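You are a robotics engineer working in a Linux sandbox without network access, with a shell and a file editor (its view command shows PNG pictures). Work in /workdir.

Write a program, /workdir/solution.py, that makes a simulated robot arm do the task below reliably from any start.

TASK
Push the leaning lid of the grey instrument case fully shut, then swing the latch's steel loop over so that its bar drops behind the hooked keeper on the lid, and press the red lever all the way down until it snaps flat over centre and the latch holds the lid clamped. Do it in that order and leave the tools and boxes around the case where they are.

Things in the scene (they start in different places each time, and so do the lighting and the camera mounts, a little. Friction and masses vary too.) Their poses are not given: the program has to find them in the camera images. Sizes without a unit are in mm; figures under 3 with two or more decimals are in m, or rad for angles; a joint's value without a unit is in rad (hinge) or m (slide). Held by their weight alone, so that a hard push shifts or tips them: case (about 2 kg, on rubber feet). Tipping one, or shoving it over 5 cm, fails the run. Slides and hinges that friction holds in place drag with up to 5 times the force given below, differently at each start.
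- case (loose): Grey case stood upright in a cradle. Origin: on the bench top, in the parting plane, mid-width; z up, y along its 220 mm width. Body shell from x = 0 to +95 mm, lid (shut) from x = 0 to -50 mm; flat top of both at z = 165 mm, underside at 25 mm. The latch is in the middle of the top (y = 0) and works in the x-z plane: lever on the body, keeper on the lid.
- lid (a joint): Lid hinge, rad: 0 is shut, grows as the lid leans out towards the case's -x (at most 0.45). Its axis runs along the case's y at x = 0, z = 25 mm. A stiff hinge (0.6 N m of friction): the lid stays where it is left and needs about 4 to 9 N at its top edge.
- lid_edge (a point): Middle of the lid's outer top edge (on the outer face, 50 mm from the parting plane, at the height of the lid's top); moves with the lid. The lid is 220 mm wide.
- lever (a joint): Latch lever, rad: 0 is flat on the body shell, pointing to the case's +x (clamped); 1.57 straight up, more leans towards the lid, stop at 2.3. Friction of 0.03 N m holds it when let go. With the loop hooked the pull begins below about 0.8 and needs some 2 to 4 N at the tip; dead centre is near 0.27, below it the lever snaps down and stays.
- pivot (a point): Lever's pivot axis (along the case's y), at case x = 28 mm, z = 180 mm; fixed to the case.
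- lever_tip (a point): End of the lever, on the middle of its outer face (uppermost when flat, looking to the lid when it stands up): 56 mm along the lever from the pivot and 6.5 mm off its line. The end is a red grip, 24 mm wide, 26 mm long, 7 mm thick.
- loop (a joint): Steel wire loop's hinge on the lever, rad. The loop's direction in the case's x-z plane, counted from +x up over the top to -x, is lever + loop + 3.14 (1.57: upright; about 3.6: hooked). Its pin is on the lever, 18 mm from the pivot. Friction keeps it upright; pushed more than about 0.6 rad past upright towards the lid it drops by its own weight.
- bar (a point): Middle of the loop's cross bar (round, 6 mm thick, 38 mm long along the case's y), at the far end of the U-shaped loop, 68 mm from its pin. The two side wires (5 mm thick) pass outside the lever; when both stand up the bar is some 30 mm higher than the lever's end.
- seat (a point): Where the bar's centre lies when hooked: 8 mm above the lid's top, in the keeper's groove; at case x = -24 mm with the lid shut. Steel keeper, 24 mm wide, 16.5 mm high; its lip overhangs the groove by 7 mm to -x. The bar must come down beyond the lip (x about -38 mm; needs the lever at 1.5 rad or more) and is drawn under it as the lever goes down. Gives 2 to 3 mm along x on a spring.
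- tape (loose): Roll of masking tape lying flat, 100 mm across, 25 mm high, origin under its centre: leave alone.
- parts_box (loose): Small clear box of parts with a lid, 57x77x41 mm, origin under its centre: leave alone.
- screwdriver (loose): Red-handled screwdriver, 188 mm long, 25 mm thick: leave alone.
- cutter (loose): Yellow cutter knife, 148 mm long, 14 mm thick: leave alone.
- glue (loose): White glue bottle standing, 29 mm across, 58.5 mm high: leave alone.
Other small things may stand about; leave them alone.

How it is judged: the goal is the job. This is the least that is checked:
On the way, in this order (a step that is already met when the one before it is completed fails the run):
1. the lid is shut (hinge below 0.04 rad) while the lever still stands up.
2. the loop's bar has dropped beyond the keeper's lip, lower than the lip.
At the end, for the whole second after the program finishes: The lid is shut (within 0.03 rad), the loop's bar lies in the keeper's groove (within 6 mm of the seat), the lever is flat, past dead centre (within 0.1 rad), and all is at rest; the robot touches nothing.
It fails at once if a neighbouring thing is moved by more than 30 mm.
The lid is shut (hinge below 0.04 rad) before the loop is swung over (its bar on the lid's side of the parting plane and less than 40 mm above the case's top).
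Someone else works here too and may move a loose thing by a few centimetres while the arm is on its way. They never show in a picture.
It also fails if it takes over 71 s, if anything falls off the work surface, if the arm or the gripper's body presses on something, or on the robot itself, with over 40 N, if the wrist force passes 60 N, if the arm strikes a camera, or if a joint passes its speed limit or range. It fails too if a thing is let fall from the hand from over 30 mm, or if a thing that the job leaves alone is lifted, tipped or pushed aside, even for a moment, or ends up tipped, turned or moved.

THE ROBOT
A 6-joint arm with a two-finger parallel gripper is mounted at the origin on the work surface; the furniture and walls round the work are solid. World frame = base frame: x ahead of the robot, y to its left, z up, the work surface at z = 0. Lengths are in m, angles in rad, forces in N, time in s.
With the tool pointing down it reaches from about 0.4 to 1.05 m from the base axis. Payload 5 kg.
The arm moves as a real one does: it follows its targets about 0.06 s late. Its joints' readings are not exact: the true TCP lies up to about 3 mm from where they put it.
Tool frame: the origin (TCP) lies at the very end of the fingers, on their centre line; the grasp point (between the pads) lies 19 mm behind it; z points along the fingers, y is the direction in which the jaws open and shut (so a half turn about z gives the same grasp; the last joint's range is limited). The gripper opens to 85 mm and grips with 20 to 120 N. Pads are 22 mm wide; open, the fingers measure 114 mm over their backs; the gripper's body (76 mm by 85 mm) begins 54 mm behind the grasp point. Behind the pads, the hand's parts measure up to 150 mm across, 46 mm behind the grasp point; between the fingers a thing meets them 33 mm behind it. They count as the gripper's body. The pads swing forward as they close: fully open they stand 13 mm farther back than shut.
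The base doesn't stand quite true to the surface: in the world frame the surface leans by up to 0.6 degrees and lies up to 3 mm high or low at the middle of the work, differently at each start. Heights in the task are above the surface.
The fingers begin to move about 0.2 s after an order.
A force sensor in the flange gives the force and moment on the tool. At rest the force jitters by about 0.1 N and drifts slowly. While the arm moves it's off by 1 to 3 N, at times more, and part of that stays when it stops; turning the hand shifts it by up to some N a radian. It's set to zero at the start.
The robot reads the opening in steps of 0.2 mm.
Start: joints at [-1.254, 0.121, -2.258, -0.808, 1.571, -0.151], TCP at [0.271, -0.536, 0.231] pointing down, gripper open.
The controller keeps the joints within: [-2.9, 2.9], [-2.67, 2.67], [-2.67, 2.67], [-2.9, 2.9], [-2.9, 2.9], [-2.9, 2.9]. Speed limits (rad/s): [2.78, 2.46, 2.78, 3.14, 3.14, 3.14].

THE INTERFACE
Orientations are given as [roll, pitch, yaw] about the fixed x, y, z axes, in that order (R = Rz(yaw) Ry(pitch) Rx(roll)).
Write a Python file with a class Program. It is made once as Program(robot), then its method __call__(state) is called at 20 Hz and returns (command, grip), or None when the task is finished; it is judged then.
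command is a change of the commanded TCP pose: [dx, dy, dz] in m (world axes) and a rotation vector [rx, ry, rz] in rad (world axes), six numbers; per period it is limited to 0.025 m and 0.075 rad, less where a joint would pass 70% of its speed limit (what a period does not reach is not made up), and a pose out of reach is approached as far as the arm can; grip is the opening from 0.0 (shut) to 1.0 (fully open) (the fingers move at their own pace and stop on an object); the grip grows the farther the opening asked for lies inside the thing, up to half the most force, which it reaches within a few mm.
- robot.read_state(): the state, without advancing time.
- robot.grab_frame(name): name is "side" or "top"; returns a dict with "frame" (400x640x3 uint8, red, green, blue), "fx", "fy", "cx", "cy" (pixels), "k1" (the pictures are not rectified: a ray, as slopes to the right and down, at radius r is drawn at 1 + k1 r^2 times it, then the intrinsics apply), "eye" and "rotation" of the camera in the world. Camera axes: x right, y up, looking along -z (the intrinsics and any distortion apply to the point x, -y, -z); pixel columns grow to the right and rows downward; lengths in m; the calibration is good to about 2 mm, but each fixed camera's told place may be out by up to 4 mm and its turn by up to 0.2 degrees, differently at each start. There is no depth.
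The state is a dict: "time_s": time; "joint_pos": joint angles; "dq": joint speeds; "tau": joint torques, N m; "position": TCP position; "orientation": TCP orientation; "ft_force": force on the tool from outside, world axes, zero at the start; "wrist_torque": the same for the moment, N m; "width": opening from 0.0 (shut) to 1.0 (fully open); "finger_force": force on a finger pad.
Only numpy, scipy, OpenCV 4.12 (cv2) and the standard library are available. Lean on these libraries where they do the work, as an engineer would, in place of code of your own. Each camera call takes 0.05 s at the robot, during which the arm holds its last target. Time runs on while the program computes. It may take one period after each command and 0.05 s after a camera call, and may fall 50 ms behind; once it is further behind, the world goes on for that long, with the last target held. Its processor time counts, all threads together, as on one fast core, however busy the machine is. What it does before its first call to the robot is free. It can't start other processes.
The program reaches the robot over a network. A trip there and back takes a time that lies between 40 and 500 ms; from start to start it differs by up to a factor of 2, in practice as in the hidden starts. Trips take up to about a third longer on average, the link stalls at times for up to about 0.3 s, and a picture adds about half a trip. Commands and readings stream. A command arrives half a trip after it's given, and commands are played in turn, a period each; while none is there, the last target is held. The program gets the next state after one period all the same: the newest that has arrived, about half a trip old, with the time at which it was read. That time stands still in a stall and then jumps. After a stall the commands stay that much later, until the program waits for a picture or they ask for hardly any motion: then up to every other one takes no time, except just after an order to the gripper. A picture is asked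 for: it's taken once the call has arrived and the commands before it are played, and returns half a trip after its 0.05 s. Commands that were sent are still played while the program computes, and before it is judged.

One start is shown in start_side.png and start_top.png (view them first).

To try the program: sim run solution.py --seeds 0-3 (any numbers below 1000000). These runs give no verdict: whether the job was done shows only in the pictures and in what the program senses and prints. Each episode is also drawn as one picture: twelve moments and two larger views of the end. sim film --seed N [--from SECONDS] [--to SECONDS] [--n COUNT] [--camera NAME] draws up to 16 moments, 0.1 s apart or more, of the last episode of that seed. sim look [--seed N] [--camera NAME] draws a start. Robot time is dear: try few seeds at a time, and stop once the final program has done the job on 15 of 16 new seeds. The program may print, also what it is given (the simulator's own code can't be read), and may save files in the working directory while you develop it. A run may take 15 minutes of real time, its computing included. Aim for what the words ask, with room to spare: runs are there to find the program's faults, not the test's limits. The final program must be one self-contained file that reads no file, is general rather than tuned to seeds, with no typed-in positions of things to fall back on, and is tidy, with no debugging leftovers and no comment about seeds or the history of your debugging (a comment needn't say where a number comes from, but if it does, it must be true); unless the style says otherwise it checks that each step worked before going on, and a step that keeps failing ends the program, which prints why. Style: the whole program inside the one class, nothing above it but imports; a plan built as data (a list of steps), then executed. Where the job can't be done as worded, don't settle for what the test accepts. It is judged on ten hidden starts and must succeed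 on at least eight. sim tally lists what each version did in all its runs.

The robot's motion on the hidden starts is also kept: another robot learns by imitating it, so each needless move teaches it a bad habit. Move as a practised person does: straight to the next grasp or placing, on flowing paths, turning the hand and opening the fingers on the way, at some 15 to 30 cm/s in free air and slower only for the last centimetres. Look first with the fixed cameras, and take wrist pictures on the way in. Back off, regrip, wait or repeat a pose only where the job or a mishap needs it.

View /workdir/start_side.png

View /workdir/start_top.png

```bash
cd /workdir; ls -la; sim --help; sim run --help; sim look --help; sim film --help; nproc; python3 -c "import sys;print(sys.version)"; pip list 2>/dev/null
```

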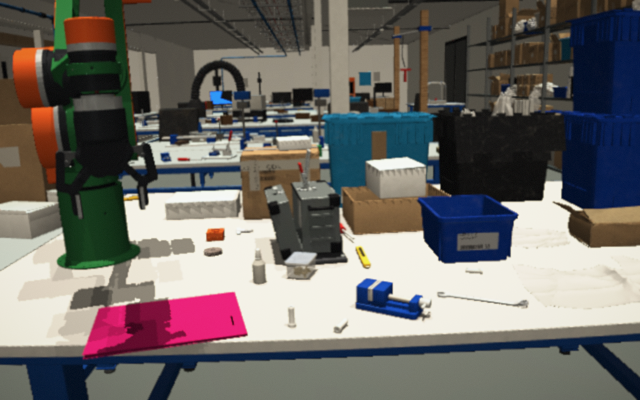

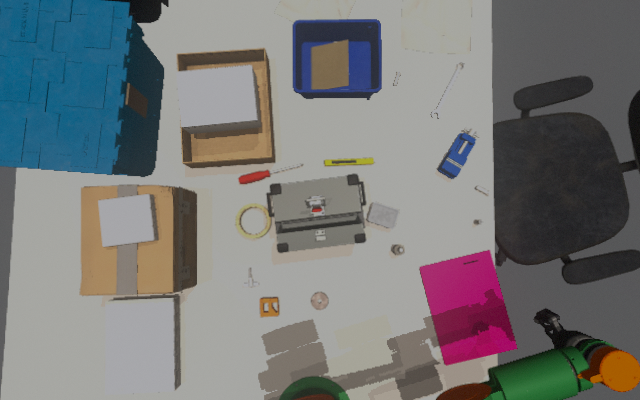

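```text
total 656
drwxr-xr-x  3 agent agent   4096 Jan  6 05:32 .
drwxr-xr-x 23 root  root    4096 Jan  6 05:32 ..
drwxr-xr-x  2 agent agent   4096 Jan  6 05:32 pics
-rw-r--r--  1 agent agent 332338 Jan  1  1970 start_side.png
-rw-r--r--  1 agent agent 320421 Jan  1  1970 start_top.png
usage: sim [-h] {run,look,film,tally} ...

positional arguments:
  {run,look,film,tally}

options:
  -h, --help            show this help message and exit
usage: sim run [-h] [--seeds SEEDS] [--film] program

positional arguments:
  program

options:
  -h, --help     show this help message and exit
  --seeds SEEDS
  --film
usage: sim look [-h] [--seed SEED] [--camera CAMERA]

options:
  -h, --help       show this help message and exit
  --seed SEED
  --camera CAMERA
usage: sim film [-h] [--seed SEED] [--from START] [--to STOP] [--n N]
                [--camera CAMERA]

options:
  -h, --help       show this help message and exit
  --seed SEED
  --from START
  --to STOP
  --n N
  --camera CAMERA
4
3.13.15 (main, Aug  5 2026, 12:25:43) [GCC 15.3.0]
```

```bash
cd /workdir; for s in 0 1 2 3; do sim look --seed $s; done; ls -la . pics; python3 -c "
import cv2,numpy,scipy;print(cv2.__version__,scipy.__version__)
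a=cv2.imread('start_side.png')[140:280,240:380];b=cv2.imread('start_top.png')[145:285,245:385]
cv2.imwrite('pics/z.png',numpy.hstack([cv2.resize(i,None,fx=6,fy=6,interpolation=cv2.INTER_CUBIC) for i in (a,b)]))
"; python3 -c "import matplotlib"; python3 -c "import mujoco"
```

View /workdir/pics/z.png

```text
picture: /workdir/pics/look_1.png
picture: /workdir/pics/look_2.png
picture: /workdir/pics/look_3.png
picture: /workdir/pics/look_4.png
.:
total 656
drwxr-xr-x  3 agent agent   4096 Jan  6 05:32 .
drwxr-xr-x 23 root  root    4096 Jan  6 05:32 ..
drwxr-xr-x  2 agent agent   4096 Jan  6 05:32 pics
-rw-r--r--  1 agent agent 332338 Jan  1  1970 start_side.png
-rw-r--r--  1 agent agent 320421 Jan  1  1970 start_top.png

pics:
total 1296
drwxr-xr-x 2 agent agent   4096 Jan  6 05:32 .
drwxr-xr-x 3 agent agent   4096 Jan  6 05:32 ..
-rw-r--r-- 1 agent agent 325272 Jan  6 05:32 look_1.png
-rw-r--r-- 1 agent agent 329500 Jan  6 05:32 look_2.png
-rw-r--r-- 1 agent agent 330075 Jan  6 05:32 look_3.png
-rw-r--r-- 1 agent agent 325699 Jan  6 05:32 look_4.png
4.12.0 1.16.1
Traceback (most recent call last):
  File "<string>", line 1, in <module>
    import matplotlib
ModuleNotFoundError: No module named 'matplotlib'
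```

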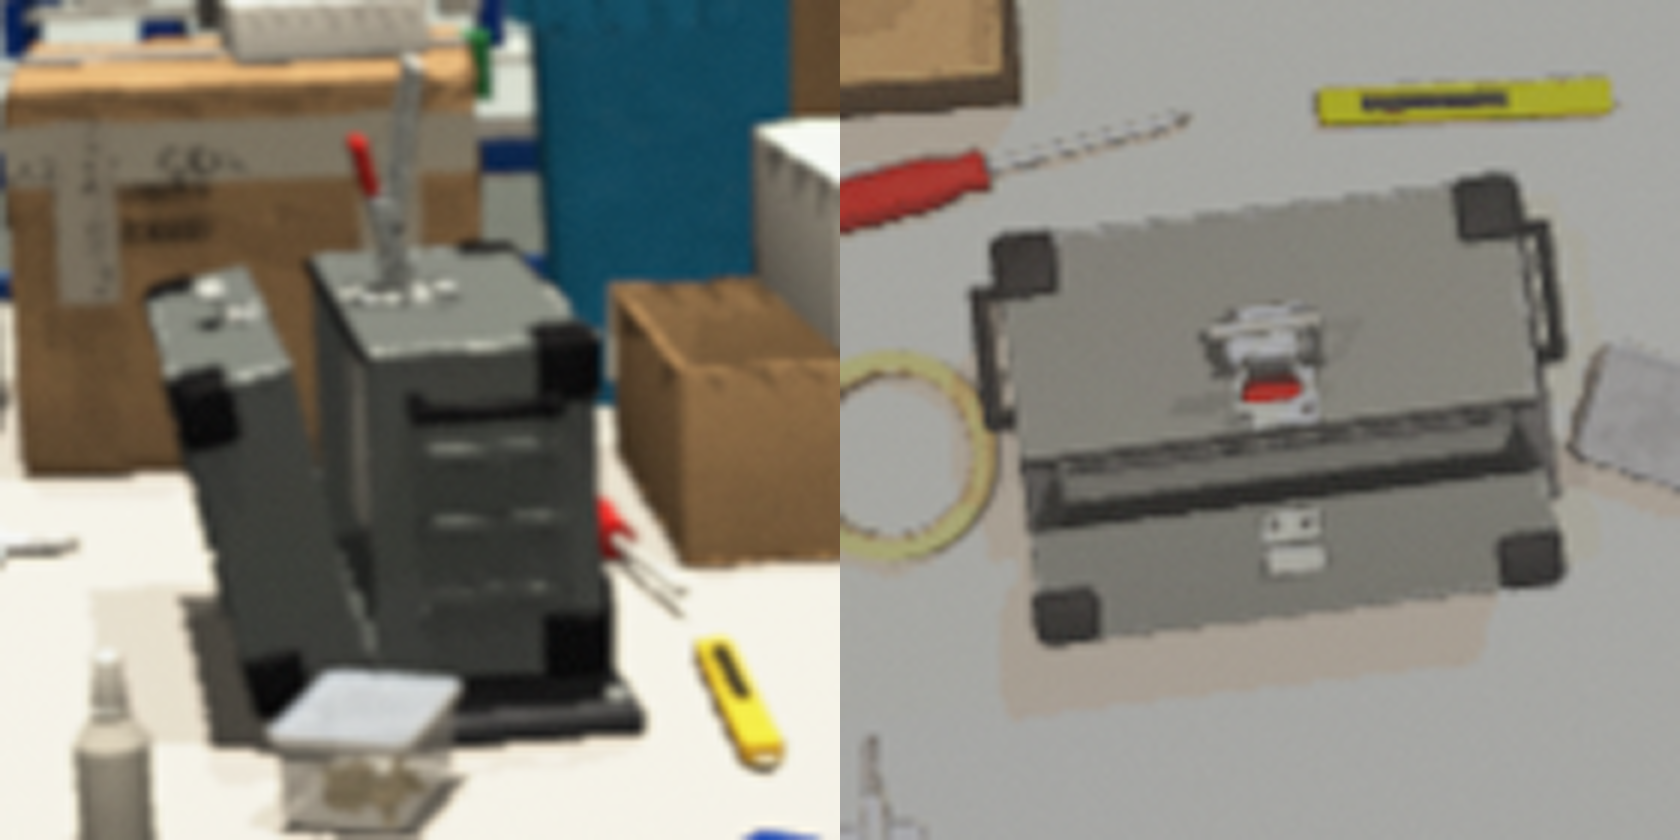

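```bash
cd /workdir; mkdir -p data; cat > grab.py <<'E'
import pickle, time, numpy as np
class Program:
    def __init__(s, robot):
        s.r=robot
    def __call__(s, st):
        d={n:s.r.grab_frame(n) for n in ('top','side')}
        d['state']=st
        print(st, s.r.read_state()['time_s'])
        for n in ('top','side'): print({k:v for k,v in d[n].items() if k!='frame'})
        pickle.dump(d,open('data/start_%d.pkl'%time.time_ns(),'wb'))
        return None
E
time sim run grab.py --seeds 0-7; ls data pics
```

```text
seed 0: ran (1.7 s)
  peaks (forces smoothed over 0.04 s; joint_speed as a share of its limit): {'wrist_N': 0.03, 'joint_speed': 0.0}
  printed:
    {'time_s': 0.0, 'joint_pos': array([-1.25411799,  0.12125959, -2.25863769, -0.80799706,  1.57079976,
           -0.15115109]), 'dq': array([ 0.0002808 , -0.0001194 , -0.00100427, -0.0012998 , -0.00070925,
           -0.00023787]), 'tau': array([-1.39122251e-01, -5.22076234e+01,  3.19291828e+01, -8.36898652e+00,
           -2.00543529e-03,  7.66438573e-03]), 'position': array([ 0.27040864, -0.53518138,  0.23076404]), 'orientation': array([-3.14142303e+00,  1.09079875e-03, -1.10296681e+00]), 'ft_force': array([0., 0., 0.]), 'wrist_torque': array([-4.99191770e-05, -7.02378768e-04,  4.24876221e-04]), 'finger_force': 0.0, 'width': 1.000304449648712} 0.35
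    {'fx': 512.9333439466099, 'fy': 512.9333439466099, 'cx': 323.1198962047916, 'cy': 196.84936221667783, 'k1': 0.054628093880064905, 'eye': array([ 0.50966312, -0.00418887,  1.44400678]), 'rotation': array([ 0.06856829,  0.00381527, -1.56669079])}
    {'fx': 506.14486751746927, 'fy': 506.14486751746927, 'cx': 320.95659246432183, 'cy': 203.74677381644358, 'k1': -0.07957807827745007, 'eye': array([ 0.56964836, -1.30042902,  0.42415295]), 'rotation': array([ 1.3496018 ,  0.02110785, -0.01537099])}
seed 1: ran (1.65 s)
  peaks (forces smoothed over 0.04 s; joint_speed as a share of its limit): {'wrist_N': 0.03, 'joint_speed': 0.0}
  printed:
    {'time_s': 0.0, 'joint_pos': array([-1.25409874,  0.12128253, -2.25866955, -0.80802093,  1.57080561,
           -0.15108833]), 'dq': array([-8.72723844e-05,  1.51961546e-04, -2.82441765e-04,  5.97526098e-04,
            9.27067336e-04,  5.60723805e-04]), 'tau': array([ 3.12974497e-01, -5.24428723e+01,  3.18554462e+01, -8.36286618e+00,
            2.87071719e-02,  1.78588815e-02]), 'position': array([ 0.27041584, -0.53516236,  0.2307393 ]), 'orientation': array([-3.14141267e+00,  1.12050102e-03, -1.10301031e+00]), 'ft_force': array([0., 0., 0.]), 'wrist_torque': array([0.00814097, 0.005427  , 0.00306761]), 'finger_force': 0.0, 'width': 1.000304449648712} 0.3083
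    {'fx': 512.9333439466099, 'fy': 512.9333439466099, 'cx': 323.1198962047916, 'cy': 196.84936221667783, 'k1': 0.054628093880064905, 'eye': array([ 0.52357483, -0.00680944,  1.43881083]), 'rotation': array([ 0.03580965, -0.00774466, -1.59011274])}
    {'fx': 506.14486751746927, 'fy': 506.14486751746927, 'cx': 320.95659246432183, 'cy': 203.74677381644358, 'k1': -0.07957807827745007, 'eye': array([ 0.59084731, -1.29260065,  0.45216568]), 'rotation': array([1.31064631e+00, 1.87254554e-02, 3.77715469e-04])}
seed 2: ran (1.57 s)
  peaks (forces smoothed over 0.04 s; joint_speed as a share of its limit): {'wrist_N': 0.02, 'joint_speed': 0.0}
  printed:
    {'time_s': 0.0, 'joint_pos': array([-1.2540613 ,  0.12128202, -2.25865602, -0.80799931,  1.57078075,
           -0.15106916]), 'dq': array([-0.00012674, -0.00028031,  0.00034348,  0.00073972,  0.00025112,
           -0.00032465]), 'tau': array([-2.45239008e-01, -5.22052940e+01,  3.19466775e+01, -8.37037203e+00,
           -2.53074752e-03, -1.37340200e-02]), 'position': array([ 0.2704311 , -0.53515615,  0.23074138]), 'orientation': array([-3.14143613e+00,  1.13172869e-03, -1.10299205e+00]), 'ft_force': array([0., 0., 0.]), 'wrist_torque': array([-0.00012497,  0.0011827 ,  0.00089187]), 'finger_force': 0.0, 'width': 1.000304449648712} 0.2417
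    {'fx': 512.9333439466099, 'fy': 512.9333439466099, 'cx': 323.1198962047916, 'cy': 196.84936221667783, 'k1': 0.054628093880064905, 'eye': array([ 0.49360424, -0.02432722,  1.4641803 ]), 'rotation': array([ 0.0666192 ,  0.01124549, -1.59988477])}
    {'fx': 506.14486751746927, 'fy': 506.14486751746927, 'cx': 320.95659246432183, 'cy': 203.74677381644358, 'k1': -0.07957807827745007, 'eye': array([ 0.59085149, -1.30219551,  0.43679307]), 'rotation': array([ 1.34971787,  0.01563224, -0.00821676])}
seed 3: ran (1.58 s)
  peaks (forces smoothed over 0.04 s; joint_speed as a share of its limit): {'wrist_N': 0.03, 'joint_speed': 0.0}
  printed:
    {'time_s': 0.0, 'joint_pos': array([-1.25408248,  0.12127972, -2.25867707, -0.8082484 ,  1.57083957,
           -0.15110058]), 'dq': array([-2.32621536e-04,  1.72234351e-04,  5.25250164e-04, -5.20410074e-05,
           -4.64429681e-04, -2.02670285e-04]), 'tau': array([-4.08713907e-01, -5.26320115e+01,  3.17814364e+01, -9.94693908e+00,
           -1.80303179e-04, -2.70707715e-03]), 'position': array([ 0.27044729, -0.53520214,  0.23079541]), 'orientation': array([-3.14141261e+00,  8.95174432e-04, -1.10298184e+00]), 'ft_force': array([0., 0., 0.]), 'wrist_torque': array([-0.00640893,  0.00100382,  0.00488569]), 'finger_force': 0.0, 'width': 1.000304449648712} 0.2583
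    {'fx': 512.9333439466099, 'fy': 512.9333439466099, 'cx': 323.1198962047916, 'cy': 196.84936221667783, 'k1': 0.054628093880064905, 'eye': array([ 0.49718307, -0.01891592,  1.45709832]), 'rotation': array([ 0.0616692 ,  0.00727335, -1.5833305 ])}
    {'fx': 506.14486751746927, 'fy': 506.14486751746927, 'cx': 320.95659246432183, 'cy': 203.74677381644358, 'k1': -0.07957807827745007, 'eye': array([ 0.56487931, -1.30374623,  0.43636649]), 'rotation': array([ 1.32689038, -0.03691553, -0.01394853])}
seed 4: ran (1.57 s)
  peaks (forces smoothed over 0.04 s; joint_speed as a share of its limit): {'wrist_N': 0.03, 'joint_speed': 0.0}
  printed:
    {'time_s': 0.0, 'joint_pos': array([-1.25409257,  0.1212841 , -2.2580779 , -0.807983  ,  1.57081092,
           -0.15110251]), 'dq': array([-1.73931673e-04,  8.28127405e-05,  1.73612178e-04,  2.87644951e-04,
           -1.97064030e-04,  1.48186964e-04]), 'tau': array([ 2.62944047e-01, -5.26102682e+01,  3.96199317e+01, -8.35848312e+00,
           -9.53131485e-03, -1.03951654e-02]), 'position': array([ 0.27051531, -0.53545019,  0.23104966]), 'orientation': array([-3.14149052e+00,  5.73837973e-04, -1.10299003e+00]), 'ft_force': array([0., 0., 0.]), 'wrist_torque': array([ 0.0011369 , -0.00212637,  0.00995038]), 'finger_force': 0.0, 'width': 1.000304449648712} 0.25
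    {'fx': 512.9333439466099, 'fy': 512.9333439466099, 'cx': 323.1198962047916, 'cy': 196.84936221667783, 'k1': 0.054628093880064905, 'eye': array([ 0.52188502, -0.00656477,  1.43921687]), 'rotation': array([ 0.06521909, -0.00851825, -1.60236494])}
    {'fx': 506.14486751746927, 'fy': 506.14486751746927, 'cx': 320.95659246432183, 'cy': 203.74677381644358, 'k1': -0.07957807827745007, 'eye': array([ 0.57889308, -1.29008513,  0.45740406]), 'rotation': array([ 1.32982705, -0.01694492, -0.01145171])}
seed 5: ran (1.68 s)
  peaks (forces smoothed over 0.04 s; joint_speed as a share of its limit): {'wrist_N': 0.05, 'joint_speed': 0.0}
  printed:
    {'time_s': 0.0, 'joint_pos': array([-1.25408267,  0.12125631, -2.25809074, -0.80803764,  1.57081621,
           -0.15113226]), 'dq': array([ 5.58684982e-05,  7.29254411e-04, -7.69633507e-04, -1.53799644e-03,
           -1.40710280e-04, -3.22402826e-05]), 'tau': array([-2.33168928e-01, -5.21325470e+01,  3.98402481e+01, -8.35828266e+00,
           -2.33799057e-02,  8.93792641e-03]), 'position': array([ 0.27052462, -0.5354558 ,  0.23107323]), 'orientation': array([-3.14149575e+00,  5.04238976e-04, -1.10295040e+00]), 'ft_force': array([0., 0., 0.]), 'wrist_torque': array([-0.00957615, -0.00336804, -0.00081698]), 'finger_force': 0.0, 'width': 1.000304449648712} 0.3417
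    {'fx': 512.9333439466099, 'fy': 512.9333439466099, 'cx': 323.1198962047916, 'cy': 196.84936221667783, 'k1': 0.054628093880064905, 'eye': array([ 0.48750722, -0.02114042,  1.46438327]), 'rotation': array([ 0.0761483 ,  0.00619608, -1.58931643])}
    {'fx': 506.14486751746927, 'fy': 506.14486751746927, 'cx': 320.95659246432183, 'cy': 203.74677381644358, 'k1': -0.07957807827745007, 'eye': array([ 0.5992365 , -1.30654232,  0.42438743]), 'rotation': array([1.34770925, 0.02005973, 0.009552  ])}
seed 6: ran (1.69 s)
  peaks (forces smoothed over 0.04 s; joint_speed as a share of its limit): {'wrist_N': 0.02, 'joint_speed': 0.0}
  printed:
    {'time_s': 0.0, 'joint_pos': array([-1.25412398,  0.12125569, -2.25810715, -0.80801221,  1.57077196,
           -0.15107331]), 'dq': array([-0.00029433,  0.00049404,  0.0001034 , -0.00107128, -0.00036665,
            0.00029029]), 'tau': array([ 1.95829923e-01, -4.03155051e+01,  3.98009710e+01, -8.34405147e+00,
            2.58740551e-02,  8.59438879e-03]), 'position': array([ 0.27048824, -0.53545636,  0.23105815]), 'orientation': array([-3.14153332e+00,  5.51657608e-04, -1.10305065e+00]), 'ft_force': array([0., 0., 0.]), 'wrist_torque': array([ 0.00118444, -0.00640851,  0.0044189 ]), 'finger_force': 0.0, 'width': 1.000304449648712} 0.3417
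    {'fx': 512.9333439466099, 'fy': 512.9333439466099, 'cx': 323.1198962047916, 'cy': 196.84936221667783, 'k1': 0.054628093880064905, 'eye': array([ 0.5063496 , -0.03032639,  1.4677249 ]), 'rotation': array([ 0.05574291,  0.00599553, -1.54773273])}
    {'fx': 506.14486751746927, 'fy': 506.14486751746927, 'cx': 320.95659246432183, 'cy': 203.74677381644358, 'k1': -0.07957807827745007, 'eye': array([ 0.57647006, -1.30577181,  0.45154439]), 'rotation': array([ 1.32690314,  0.00224364, -0.01073038])}
seed 7: ran (1.59 s)
  peaks (forces smoothed over 0.04 s; joint_speed as a share of its limit): {'wrist_N': 0.03, 'joint_speed': 0.0}
  printed:
    {'time_s': 0.0, 'joint_pos': array([-1.25410896,  0.121283  , -2.25867477, -0.8082943 ,  1.57081212,
           -0.15112459]), 'dq': array([-2.29705370e-04,  1.82937446e-05, -2.76340566e-04, -8.03371602e-04,
            6.46072733e-04, -5.02604552e-04]), 'tau': array([-3.79034943e-01, -5.21899261e+01,  3.19342363e+01, -9.93233131e+00,
           -2.02762849e-02, -2.64544534e-02]), 'position': array([ 0.27043066, -0.53522218,  0.23080653]), 'orientation': array([-3.14144649e+00,  8.54887881e-04, -1.10298431e+00]), 'ft_force': array([0., 0., 0.]), 'wrist_torque': array([ 0.00755195, -0.00263229, -0.00697274]), 'finger_force': 0.0, 'width': 1.000304449648712} 0.2583
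    {'fx': 512.9333439466099, 'fy': 512.9333439466099, 'cx': 323.1198962047916, 'cy': 196.84936221667783, 'k1': 0.054628093880064905, 'eye': array([ 0.50676094, -0.00926858,  1.43566106]), 'rotation': array([ 0.05352142, -0.01839835, -1.58757366])}
    {'fx': 506.14486751746927, 'fy': 506.14486751746927, 'cx': 320.95659246432183, 'cy': 203.74677381644358, 'k1': -0.07957807827745007, 'eye': array([ 0.56990564, -1.32156883,  0.41237845]), 'rotation': array([ 1.36146453, -0.02565913, -0.00375351])}
8 run
data:
start_1799213580818428026.pkl
start_1799213580853046011.pkl
start_1799213580855612583.pkl
start_1799213580978495921.pkl
start_1799213585616829598.pkl
start_1799213585683788636.pkl
start_1799213585788730241.pkl
start_1799213585822425525.pkl

pics:
look_1.png
look_2.png
look_3.png
look_4.png
z.png

real	0m9.005s
user	0m0.018s
sys	0m0.007s
```

```bash
cd /workdir; cat > util.py <<'E'
import pickle,glob,cv2,numpy as np
from scipy.spatial.transform import Rotation as R
def load(p='data/start_*.pkl'): return [pickle.load(open(f,'rb')) for f in sorted(glob.glob(p))]
def proj(c,P):
    q=(np.asarray(P,float)-c['eye'])@R.from_euler('xyz',c['rotation']).as_matrix()
    s=np.stack([q[...,0],-q[...,1]],-1)/-q[...,2:]
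    s=s*(1+c['k1']*(s**2).sum(-1,keepdims=True))
    return s*[c['fx'],c['fy']]+[c['cx'],c['cy']]
def crop(c,P,w=80,h=80,z=4):
    u,v=proj(c,P).round().astype(int)
    return cv2.resize(c['frame'][v-h:v+h,u-w:u+w,::-1],None,fx=z,fy=z,interpolation=cv2.INTER_CUBIC)
E
python3 -c "
from util import *
D=load()
for n in ('top','side'):
    t=[crop(d[n],[.57,0,.13],80,80,3) for d in D]
    cv2.imwrite('pics/z_%s.png'%n,np.vstack([np.hstack(t[:4]),np.hstack(t[4:])]))
"
```

View /workdir/pics/z_top.png

View /workdir/pics/z_side.png

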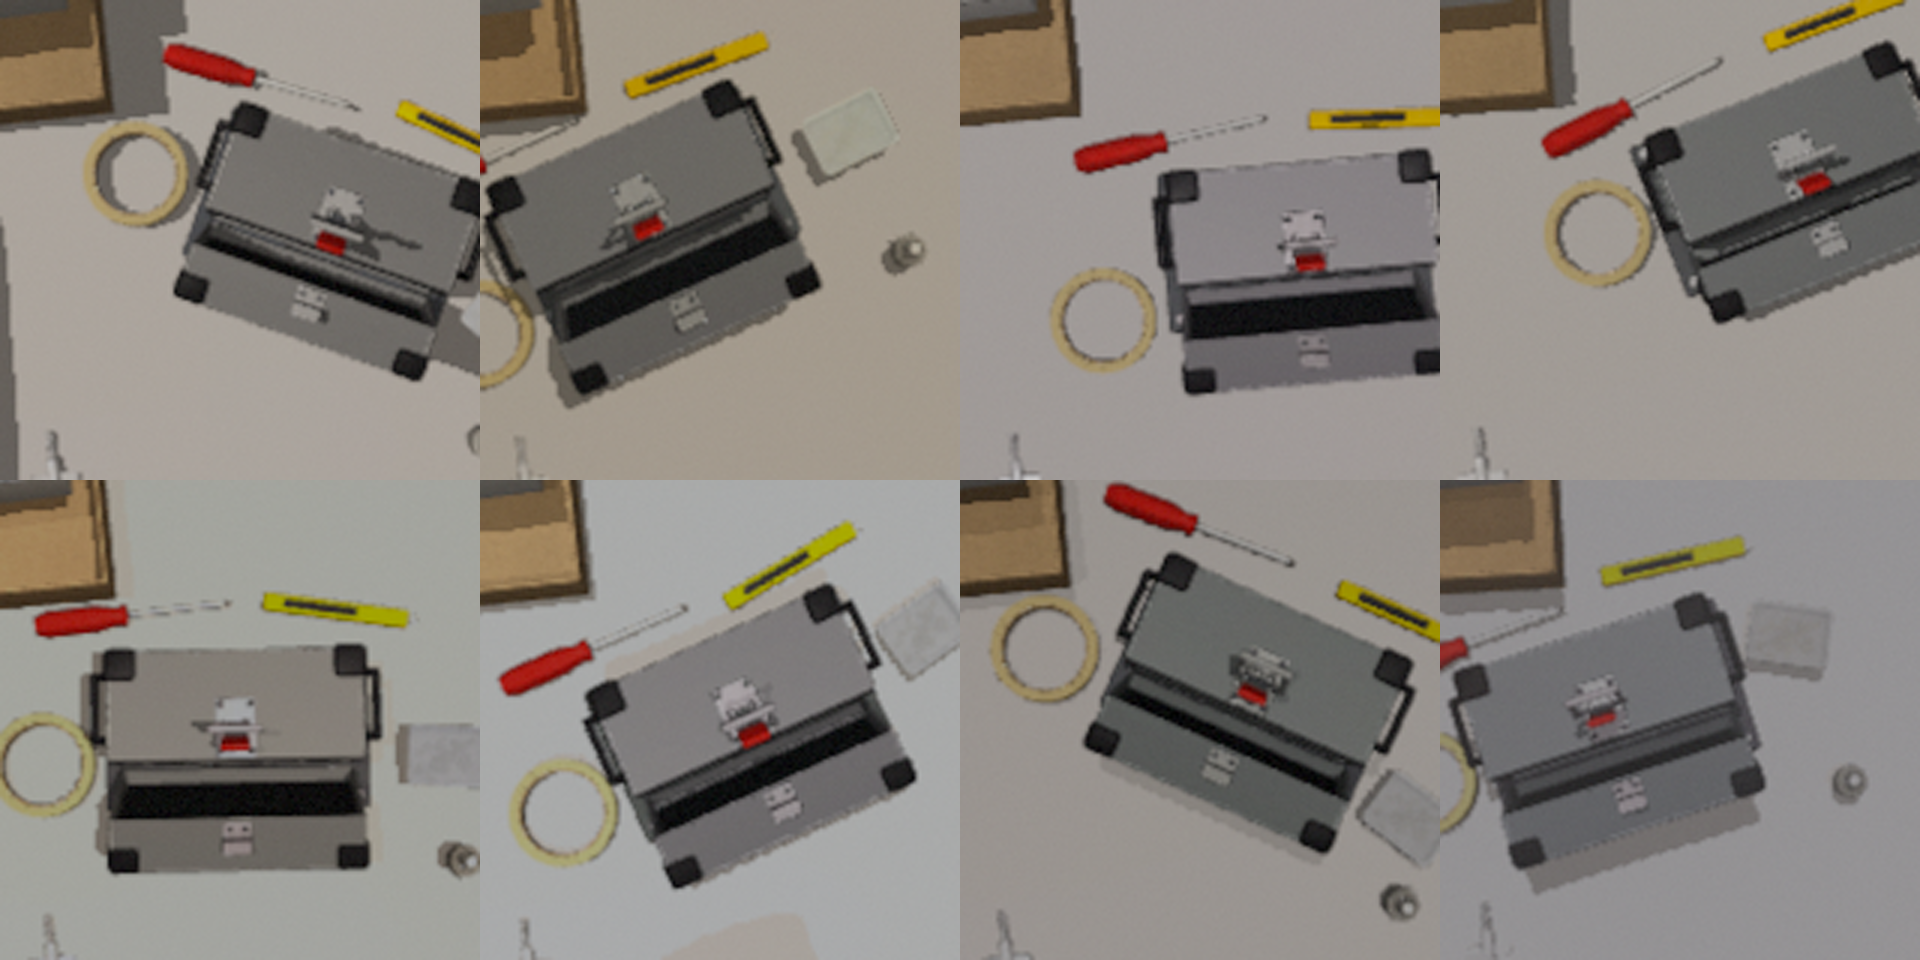

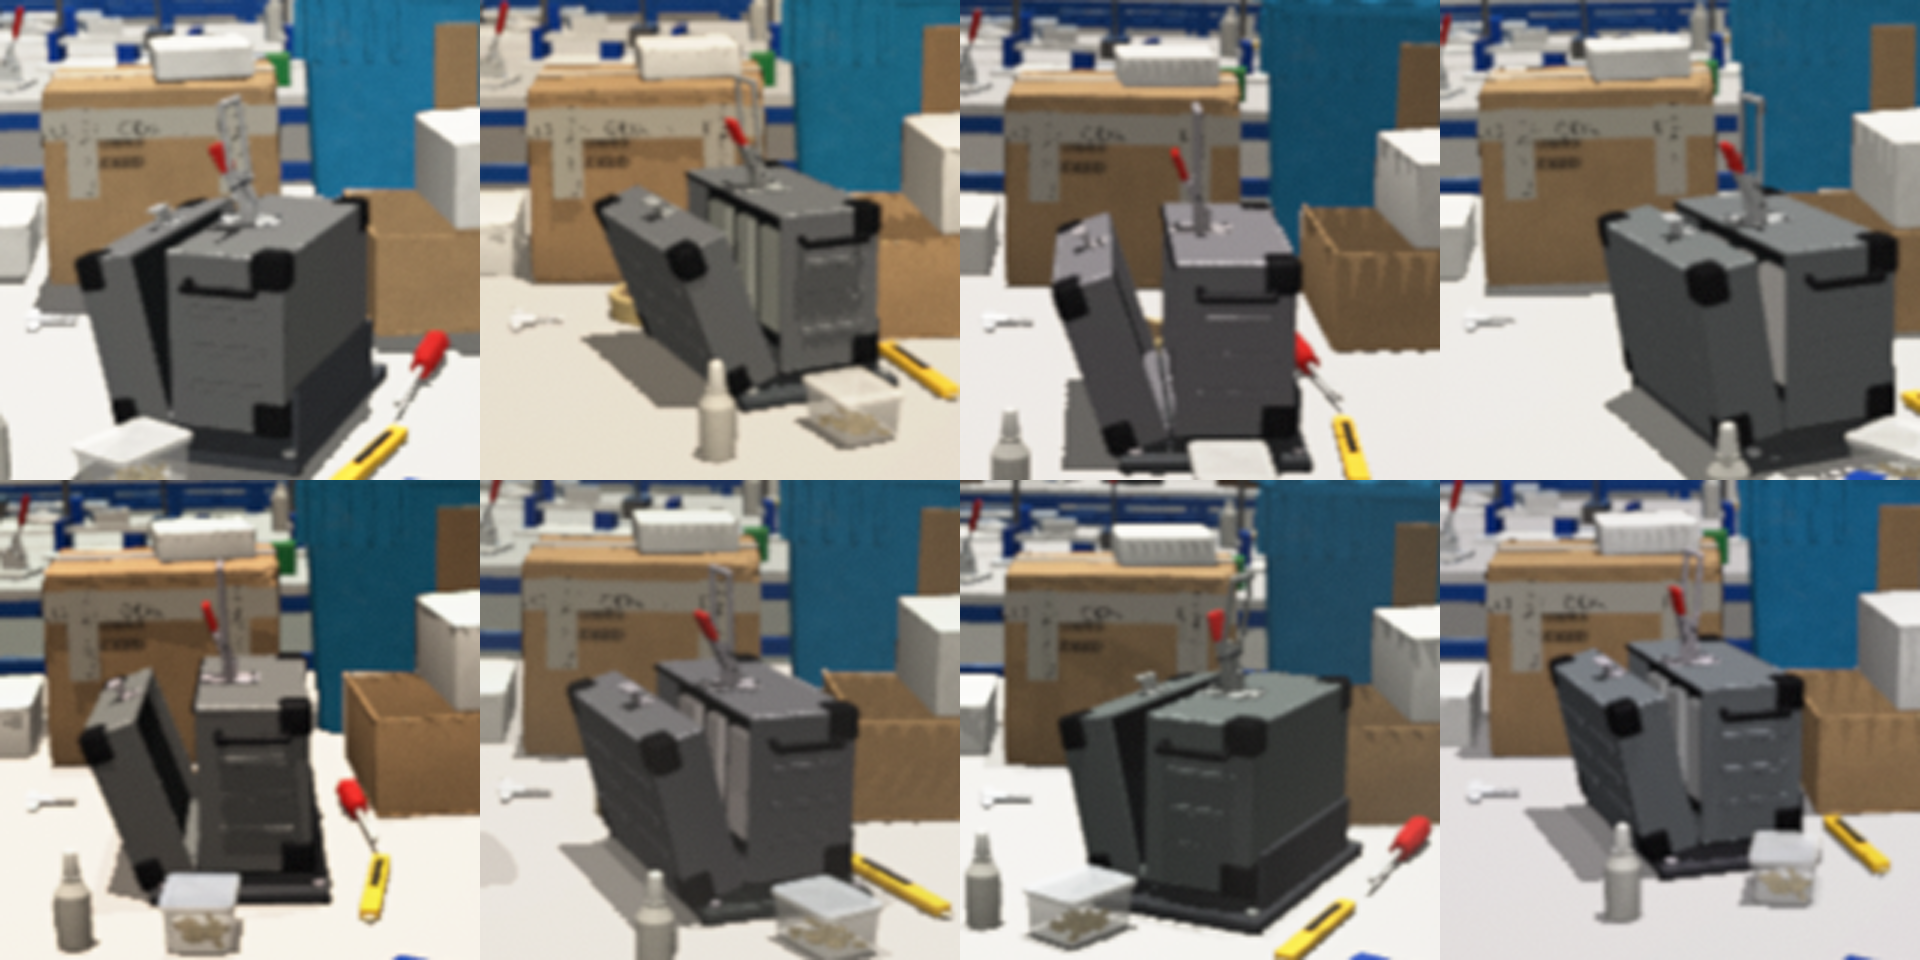

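```bash
cd /workdir; cat >> util.py <<'E'
def back(c,uv,z):
    K=np.array([[c['fx'],0,c['cx']],[0,c['fy'],c['cy']],[0,0,1]])
    s=cv2.undistortPoints(np.asarray(uv,float).reshape(-1,1,2),K,np.array([c['k1'],0,0,0])).reshape(-1,2)
    d=np.c_[s[:,0],-s[:,1],-np.ones(len(s))]@R.from_euler('xyz',c['rotation']).as_matrix().T
    return c['eye']+d*((z-c['eye'][2])/d[:,2])[:,None]
def W(pose,P):
    return np.asarray(P,float)@R.from_euler('z',pose[2]).as_matrix().T+[pose[0],pose[1],0]
E
cat > a1.py <<'E'
from util import *
D=load();T=[]
for d in D:
    c=d['top'];g=c['frame'].max(2)
    n,l,s,ce=cv2.connectedComponentsWithStats(cv2.morphologyEx((g<55).astype('u1'),cv2.MORPH_OPEN,np.ones((5,5))))
    P=back(c,ce,.167)
    k=[i for i in range(n) if 50<s[i,4]<170 and abs(P[i,0]-.58)<.2 and abs(P[i,1])<.25]
    P=P[k];print(s[k,4],[int(np.median(g[l==i])) for i in k])
    P=P[np.argsort(-P[:,0])]
    from itertools import combinations
    pr=[(a,b) for a,b in combinations(P,2) if abs(np.linalg.norm(a-b)-.2)<.012 and abs(a[1]-b[1])>.15]
    a,b=pr[0]
    if a[1]<b[1]:a,b=b,a
    yaw=np.arctan2(-(a-b)[0],(a-b)[1]);m=(a+b)/2
    pose=[m[0]-.085*np.cos(yaw),m[1]-.085*np.sin(yaw),yaw];print(np.round(pose,3),[np.linalg.norm(a-b).round(4) for a,b in pr])
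    X,Y=np.meshgrid(np.arange(120,-130,-.5)/1e3,np.arange(140,-140,-.5)/1e3,indexing='ij')
    uv=proj(c,W(pose,np.stack([X,Y,X*0+.166],-1))).astype('f4')
    im=cv2.remap(c['frame'][...,::-1],uv[...,0],uv[...,1],cv2.INTER_CUBIC)
    im=cv2.convertScaleAbs(im,alpha=1.4)
    for x in (0,95):cv2.line(im,(0,(120-x)*2),(560,(120-x)*2),(0,255,0))
    for y in (-110,0,110):cv2.line(im,((140-y)*2,0),((140-y)*2,500),(0,255,0))
    T.append(im)
cv2.imwrite('pics/z.png',np.vstack([np.hstack(T[:3]),np.hstack(T[3:6])]))
E
python3 a1.py
```

View /workdir/pics/z.png

```text
[ 90 102  72  67] [33, 30, 34, 30]
[ 0.556 -0.073 -0.367] [np.float64(0.1973), np.float64(0.194)]
[97 94 66 73] [27, 26, 21, 21]
[0.57  0.054 0.407] [np.float64(0.1955), np.float64(0.1918)]
[69 74] [29, 30]
[ 0.375 -0.1    0.075] [np.float64(0.1928)]
[ 94 106  80  79] [31, 31, 28, 30]
[ 0.606 -0.109  0.387] [np.float64(0.1979), np.float64(0.1953)]
[91 83 75 69] [41, 40, 24, 26]
[0.534 0.004 0.001] [np.float64(0.1993), np.float64(0.1931)]
[89 97 71 71] [35, 36, 30, 30]
[ 0.547 -0.03   0.393] [np.float64(0.1966), np.float64(0.1939)]
[93 93 80 52 79] [35, 34, 27, 25, 27]
[ 0.573 -0.035 -0.443] [np.float64(0.1969), np.float64(0.1962), np.float64(0.1928)]
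[60 60] [50, 48]
Traceback (most recent call last):
  File "/workdir/a1.py", line 12, in <module>
    a,b=pr[0]
        ~~^^^
IndexError: list index out of range
```

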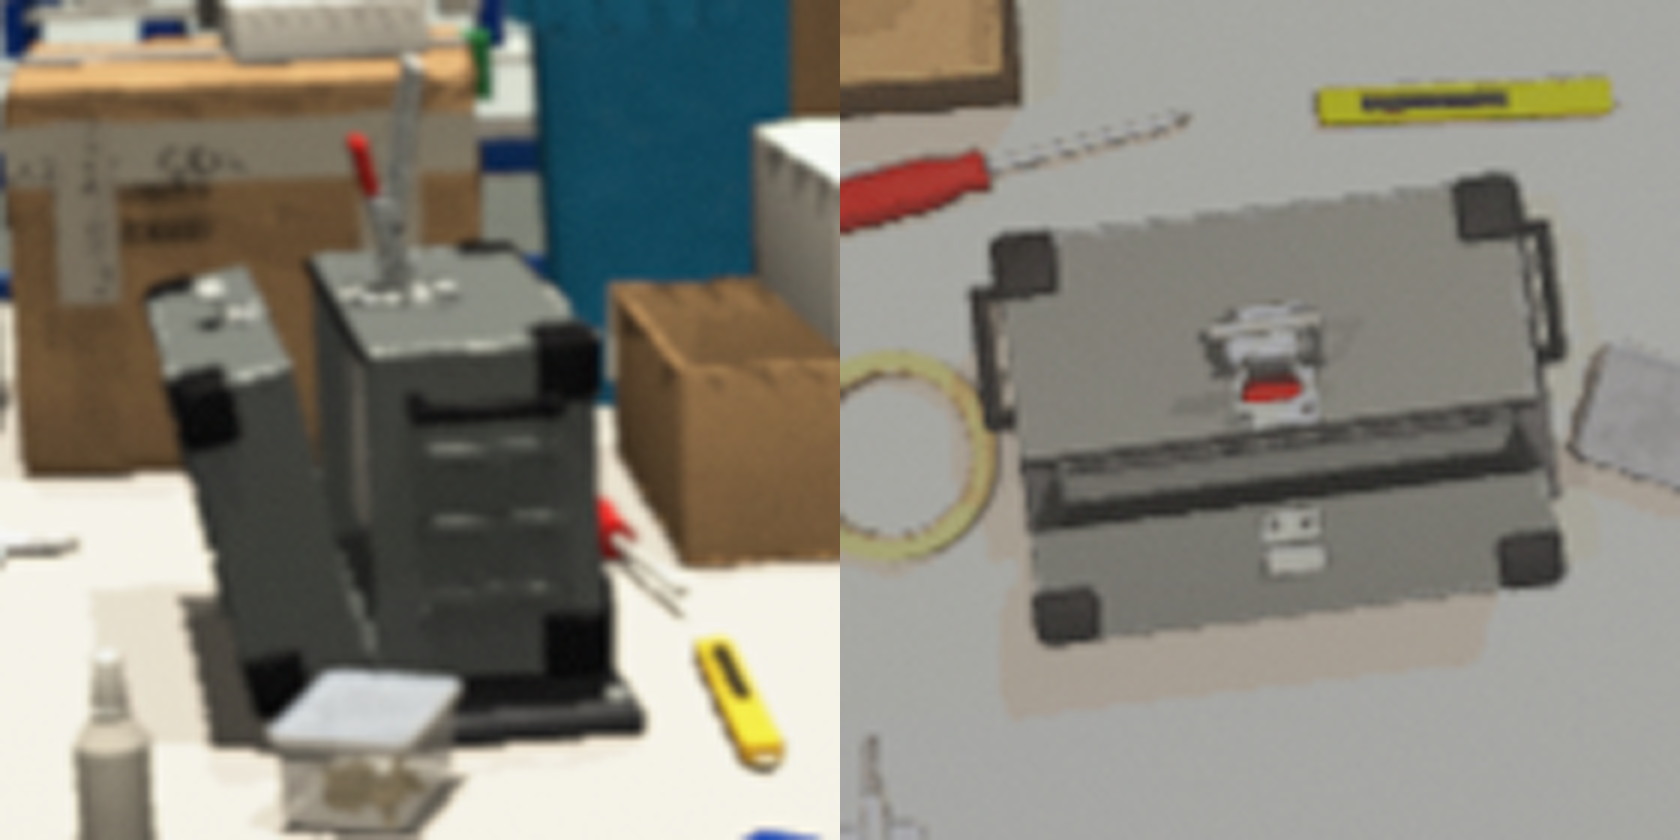

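```bash
cd /workdir; sed -i 's/^for d in D:/for d in [D[i] for i in (0,1,3,4,5,6)]:/' a1.py; python3 a1.py >/dev/null
```

View /workdir/pics/z.png

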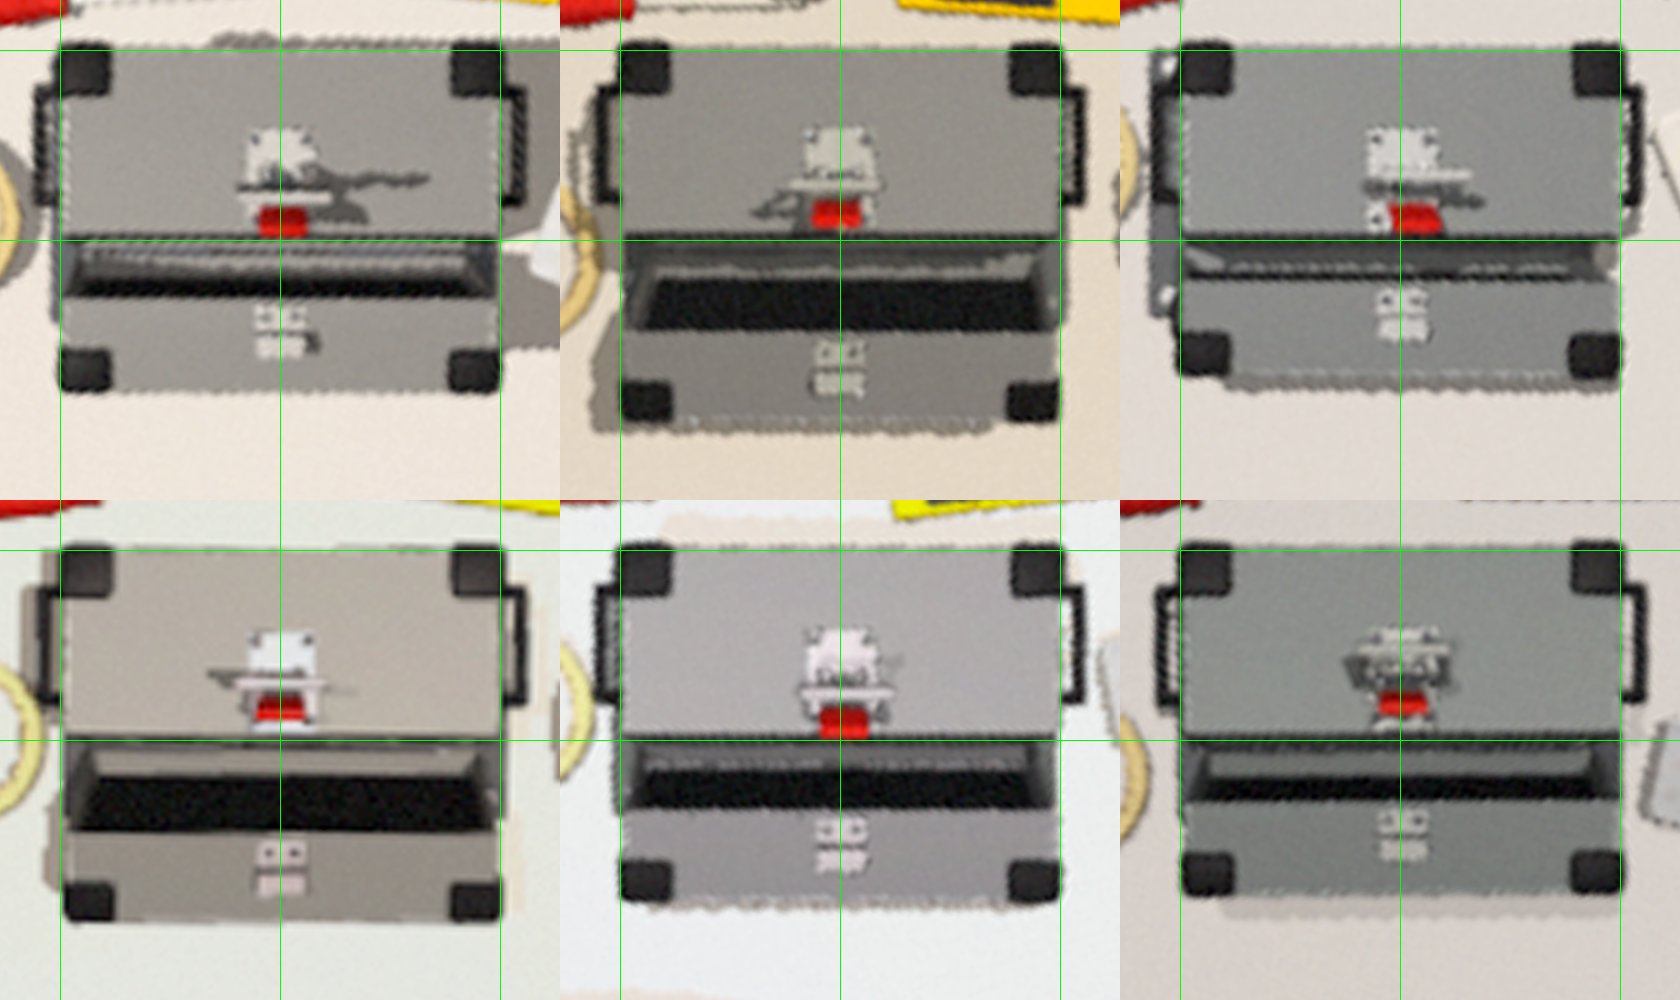

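```bash
cd /workdir; cat > exp.py <<'E'
import itertools, pickle, time
import cv2
import numpy as np
from scipy.interpolate import CubicSpline
from scipy.ndimage import map_coordinates
from scipy.optimize import minimize
from scipy.spatial.transform import Rotation


class Program:
    DT=0.05
    def __init__(self, robot):
        self.robot=robot; self.run=self.main(); self.log=[]; self.pics=[]; self.tag=''
        cv2.setNumThreads(1)
    def __call__(self, state):
        self.state=state
        c=next(self.run,None)
        if c is None:
            pickle.dump((self.log,self.pics,self.case,self.lid),open('data/run_%d.pkl'%time.time_ns(),'wb')); return None
        self.log.append(dict(state,cmd=self.pos.copy(),tag=self.tag))
        return c,0.0
    @staticmethod
    def project(cam,P):
        q=(P-cam['eye'])@Rotation.from_euler('xyz',cam['rotation']).as_matrix()
        s=q[...,:2]*[1,-1]/-q[...,2:]
        s=s*(1+cam['k1']*(s**2).sum(-1,keepdims=True))
        return s*[cam['fx'],cam['fy']]+[cam['cx'],cam['cy']]
    @staticmethod
    def unproject(c,uv,z):
        K=np.array([[c['fx'],0,c['cx']],[0,c['fy'],c['cy']],[0,0,1]])
        s=cv2.undistortPoints(np.asarray(uv,float).reshape(-1,1,2),K,np.array([c['k1'],0,0,0])).reshape(-1,2)
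        d=np.c_[s[:,0],-s[:,1],-np.ones(len(s))]@Rotation.from_euler('xyz',c['rotation']).as_matrix().T
        return c['eye']+d*((z-c['eye'][2])/d[:,2])[:,None]
    @staticmethod
    def world(case,P):
        c,s=np.cos(case[2]),np.sin(case[2])
        return np.asarray(P)*1e-3@np.array([[c,s,0],[-s,c,0],[0,0,1]])+[case[0],case[1],0]
    @staticmethod
    def on_lid(P,a):
        c,s=np.cos(a),np.sin(a)
        return (np.asarray(P)-[0,0,25])@np.array([[c,0,s],[0,1,0],[-s,0,c]])+[0,0,25]
    def rim(self,x0,x1,g):
        t=np.linspace(.2,.8,5);o=np.ones(5);y0,y1=85,112
        xs,ys=x0+t*(x1-x0),y0+t*(y1-y0)
        P=np.c_[np.r_[xs,xs,o*(x0-g),o*(x1+g)],np.r_[o*(y0-g),o*(y1+g),ys,ys],np.full(20,167.)]
        return np.stack([P,P*[1,-1,1]])
    def find(self,cam):
        g=np.log(cam['frame'].mean(2,dtype='f4')+10)
        r=cv2.blur(g,(19,19))-cv2.blur(g,(7,7))
        v,u=np.nonzero((r==cv2.dilate(r,np.ones((7,7))))&(r>.25))
        P=self.unproject(cam,np.c_[u,v],.167)[:,:2]
        P=P[(np.hypot(*P.T)>.4)&(np.hypot(*P.T)<1.0)]
        g=cv2.GaussianBlur(g,(0,0),.7)
        B=np.stack([self.rim(71,97,3),self.rim(71,97,-3)]);L=np.stack([self.rim(-52,-30,3),self.rim(-52,-30,-3)])
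        def con(p):
            uv=self.project(cam,self.world(p,np.concatenate([B,self.on_lid(L,p[3])],1)))
            a=map_coordinates(g,[uv[...,1],uv[...,0]],order=1,mode='nearest')
            return np.tanh((a[0]-a[1])/.8).mean(1)
        H=[]
        for a,b in itertools.permutations(P,2):
            d=a-b
            if abs(np.hypot(*d)-.197)<.01 and d[1]>.11:
                yaw=np.arctan2(-d[0],d[1]);m=(a+b)/2-.084*np.array([np.cos(yaw),np.sin(yaw)])
                H+=[np.r_[m,yaw,l] for l in np.arange(0,.46,.05)]
        p=max(H,key=lambda p:con(p).sum())
        p=minimize(lambda p:-con(p).sum(),p,method='Nelder-Mead',options=dict(initial_simplex=np.vstack([p,p+np.diag([.003,.003,.02,.03])]),xatol=3e-4,fatol=1e-3)).x
        return p,con(p),len(H)
    def look(self):
        d={n:self.robot.grab_frame(n) for n in('top','side')};d['state']=self.robot.read_state();d['tag']=self.tag
        self.pics.append(d);return d
    def move(self,pts,v,yaw=None,stop=None):
        pts=np.vstack([self.pos,pts]);k=np.r_[0,np.cumsum(np.linalg.norm(np.diff(pts,axis=0),axis=1))]
        sp=CubicSpline(k,pts,bc_type='natural');s=np.linspace(0,k[-1],200);ds=s[1]
        V=np.minimum(v,np.sqrt(.6/(np.linalg.norm(sp(s,2),axis=1)+1e-6)));V[0]=V[-1]=0
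        for i in range(1,200):V[i]=min(V[i],np.sqrt(V[i-1]**2+1.2*ds))
        for i in range(198,-1,-1):V[i]=min(V[i],np.sqrt(V[i+1]**2+1.2*ds))
        t=np.r_[0,np.cumsum(2*ds/(V[1:]+V[:-1]))];y0=self.yaw;yaw=y0 if yaw is None else yaw
        for q in np.interp(np.arange(.05,t[-1]+.05,.05),t,s):
            p=sp(q);y=y0+(yaw-y0)*q/k[-1];c=np.r_[p-self.pos,0,0,y-self.yaw];self.pos,self.yaw=p,y
            yield c
            if stop and stop():return
    def wait(self,n):
        for i in range(n):yield np.zeros(6)
    def main(self):
        self.pos=self.state['position'].copy();self.yaw=self.state['orientation'][2]
        p,c,n=self.find(self.look()['top']);print(p.round(4),c.round(2));self.case,self.lid=p[:3],p[3]
        w=lambda P:self.world(self.case,[(x,0,z) for x,z in P])
        edge=lambda a:self.on_lid([-50,0,165],a)[::2]
        e=edge(self.lid);self.tag='hover'
        h=w([(e[0]-28,195)])[0]
        mid=(h+self.pos)/2;mid[:2]*=(np.hypot(*h[:2])+np.hypot(*self.pos[:2]))/2/np.hypot(*mid[:2])
        yield from self.move([mid,h],.3,self.case[2])
        yield from self.wait(3)
        p,c,n=self.find(self.look()['top']);print(p.round(4),c.round(2))
        if c.min()>.3:self.case,self.lid=p[:3],p[3]
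        e=edge(self.lid);self.tag='down'
        yield from self.move(w([e+(-25,-14)]),.1)
        yield from self.wait(4);f0=self.state['ft_force'].copy()
        F=lambda:np.linalg.norm(self.state['ft_force']-f0)
        self.tag='lid'
        yield from self.move(w([edge(a)+(-11,-12) for a in np.linspace(self.lid,-.03,6)]),.025,stop=lambda:F()>22)
        yield from self.wait(5);self.look()
        self.tag='back'
        yield from self.move(w([(-72,165),(-70,220)]),.15);self.look()
        self.tag='over'
        yield from self.move(w([(-35,275),(20,290),(55,272),(56,256)]),.2);yield from self.wait(3);self.look()
        self.tag='loop';f0=self.state['ft_force'].copy()
        yield from self.move(w([(34,256),(5,252),(-22,237),(-41,212),(-48,184)]),.06,stop=lambda:F()>12)
        yield from self.wait(3);self.look()
        self.tag='up'
        yield from self.move(w([(-35,215)]),.1);yield from self.wait(3);self.look()
        self.tag='lever';f0=self.state['ft_force'].copy()
        lv=lambda L:(28+48*np.cos(L)-6.5*np.sin(L)-11,180+48*np.sin(L)+6.5*np.cos(L))
        yield from self.move(w([(-10,220),(10,224)]+[lv(L) for L in(1.2,.9,.6,.4,.2)]),.04,stop=lambda:F()>20)
        self.tag='press'
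        yield from self.move(w([lv(-.12)]),.005,stop=lambda:F()>10)
        yield from self.wait(5);self.look();self.tag='leave'
        yield from self.move(w([(55,250),(-20,310),(-100,320)]),.2);yield from self.wait(3);self.look()
E
python3 -c "
from util import *;import exp,time
p=exp.Program(None)
for d in load():
    t=time.time();r=p.find(d['top']);print(r[0].round(4),r[1].round(2),r[2],round(time.time()-t,3))
"
```

```text
[ 0.5571 -0.0728 -0.3671  0.186 ] [0.82 0.81 0.84 0.85] 1160 0.115
[0.5715 0.0548 0.4026 0.316 ] [0.86 0.85 0.83 0.87] 1340 0.122
[ 0.539  -0.0883  0.0749  0.2977] [0.67 0.75 0.83 0.83] 1490 0.133
[ 0.607  -0.1083  0.381   0.1302] [0.78 0.83 0.84 0.82] 880 0.087
[0.5347 0.0035 0.0006 0.3081] [0.74 0.78 0.86 0.86] 1400 0.13
[ 0.548  -0.029   0.3923  0.2306] [0.82 0.83 0.84 0.85] 1390 0.129
[ 0.5737 -0.036  -0.4382  0.198 ] [0.8  0.8  0.84 0.83] 1750 0.153
[0.5498 0.0573 0.3363 0.1964] [0.67 0.57 0.63 0.62] 900 0.086
```

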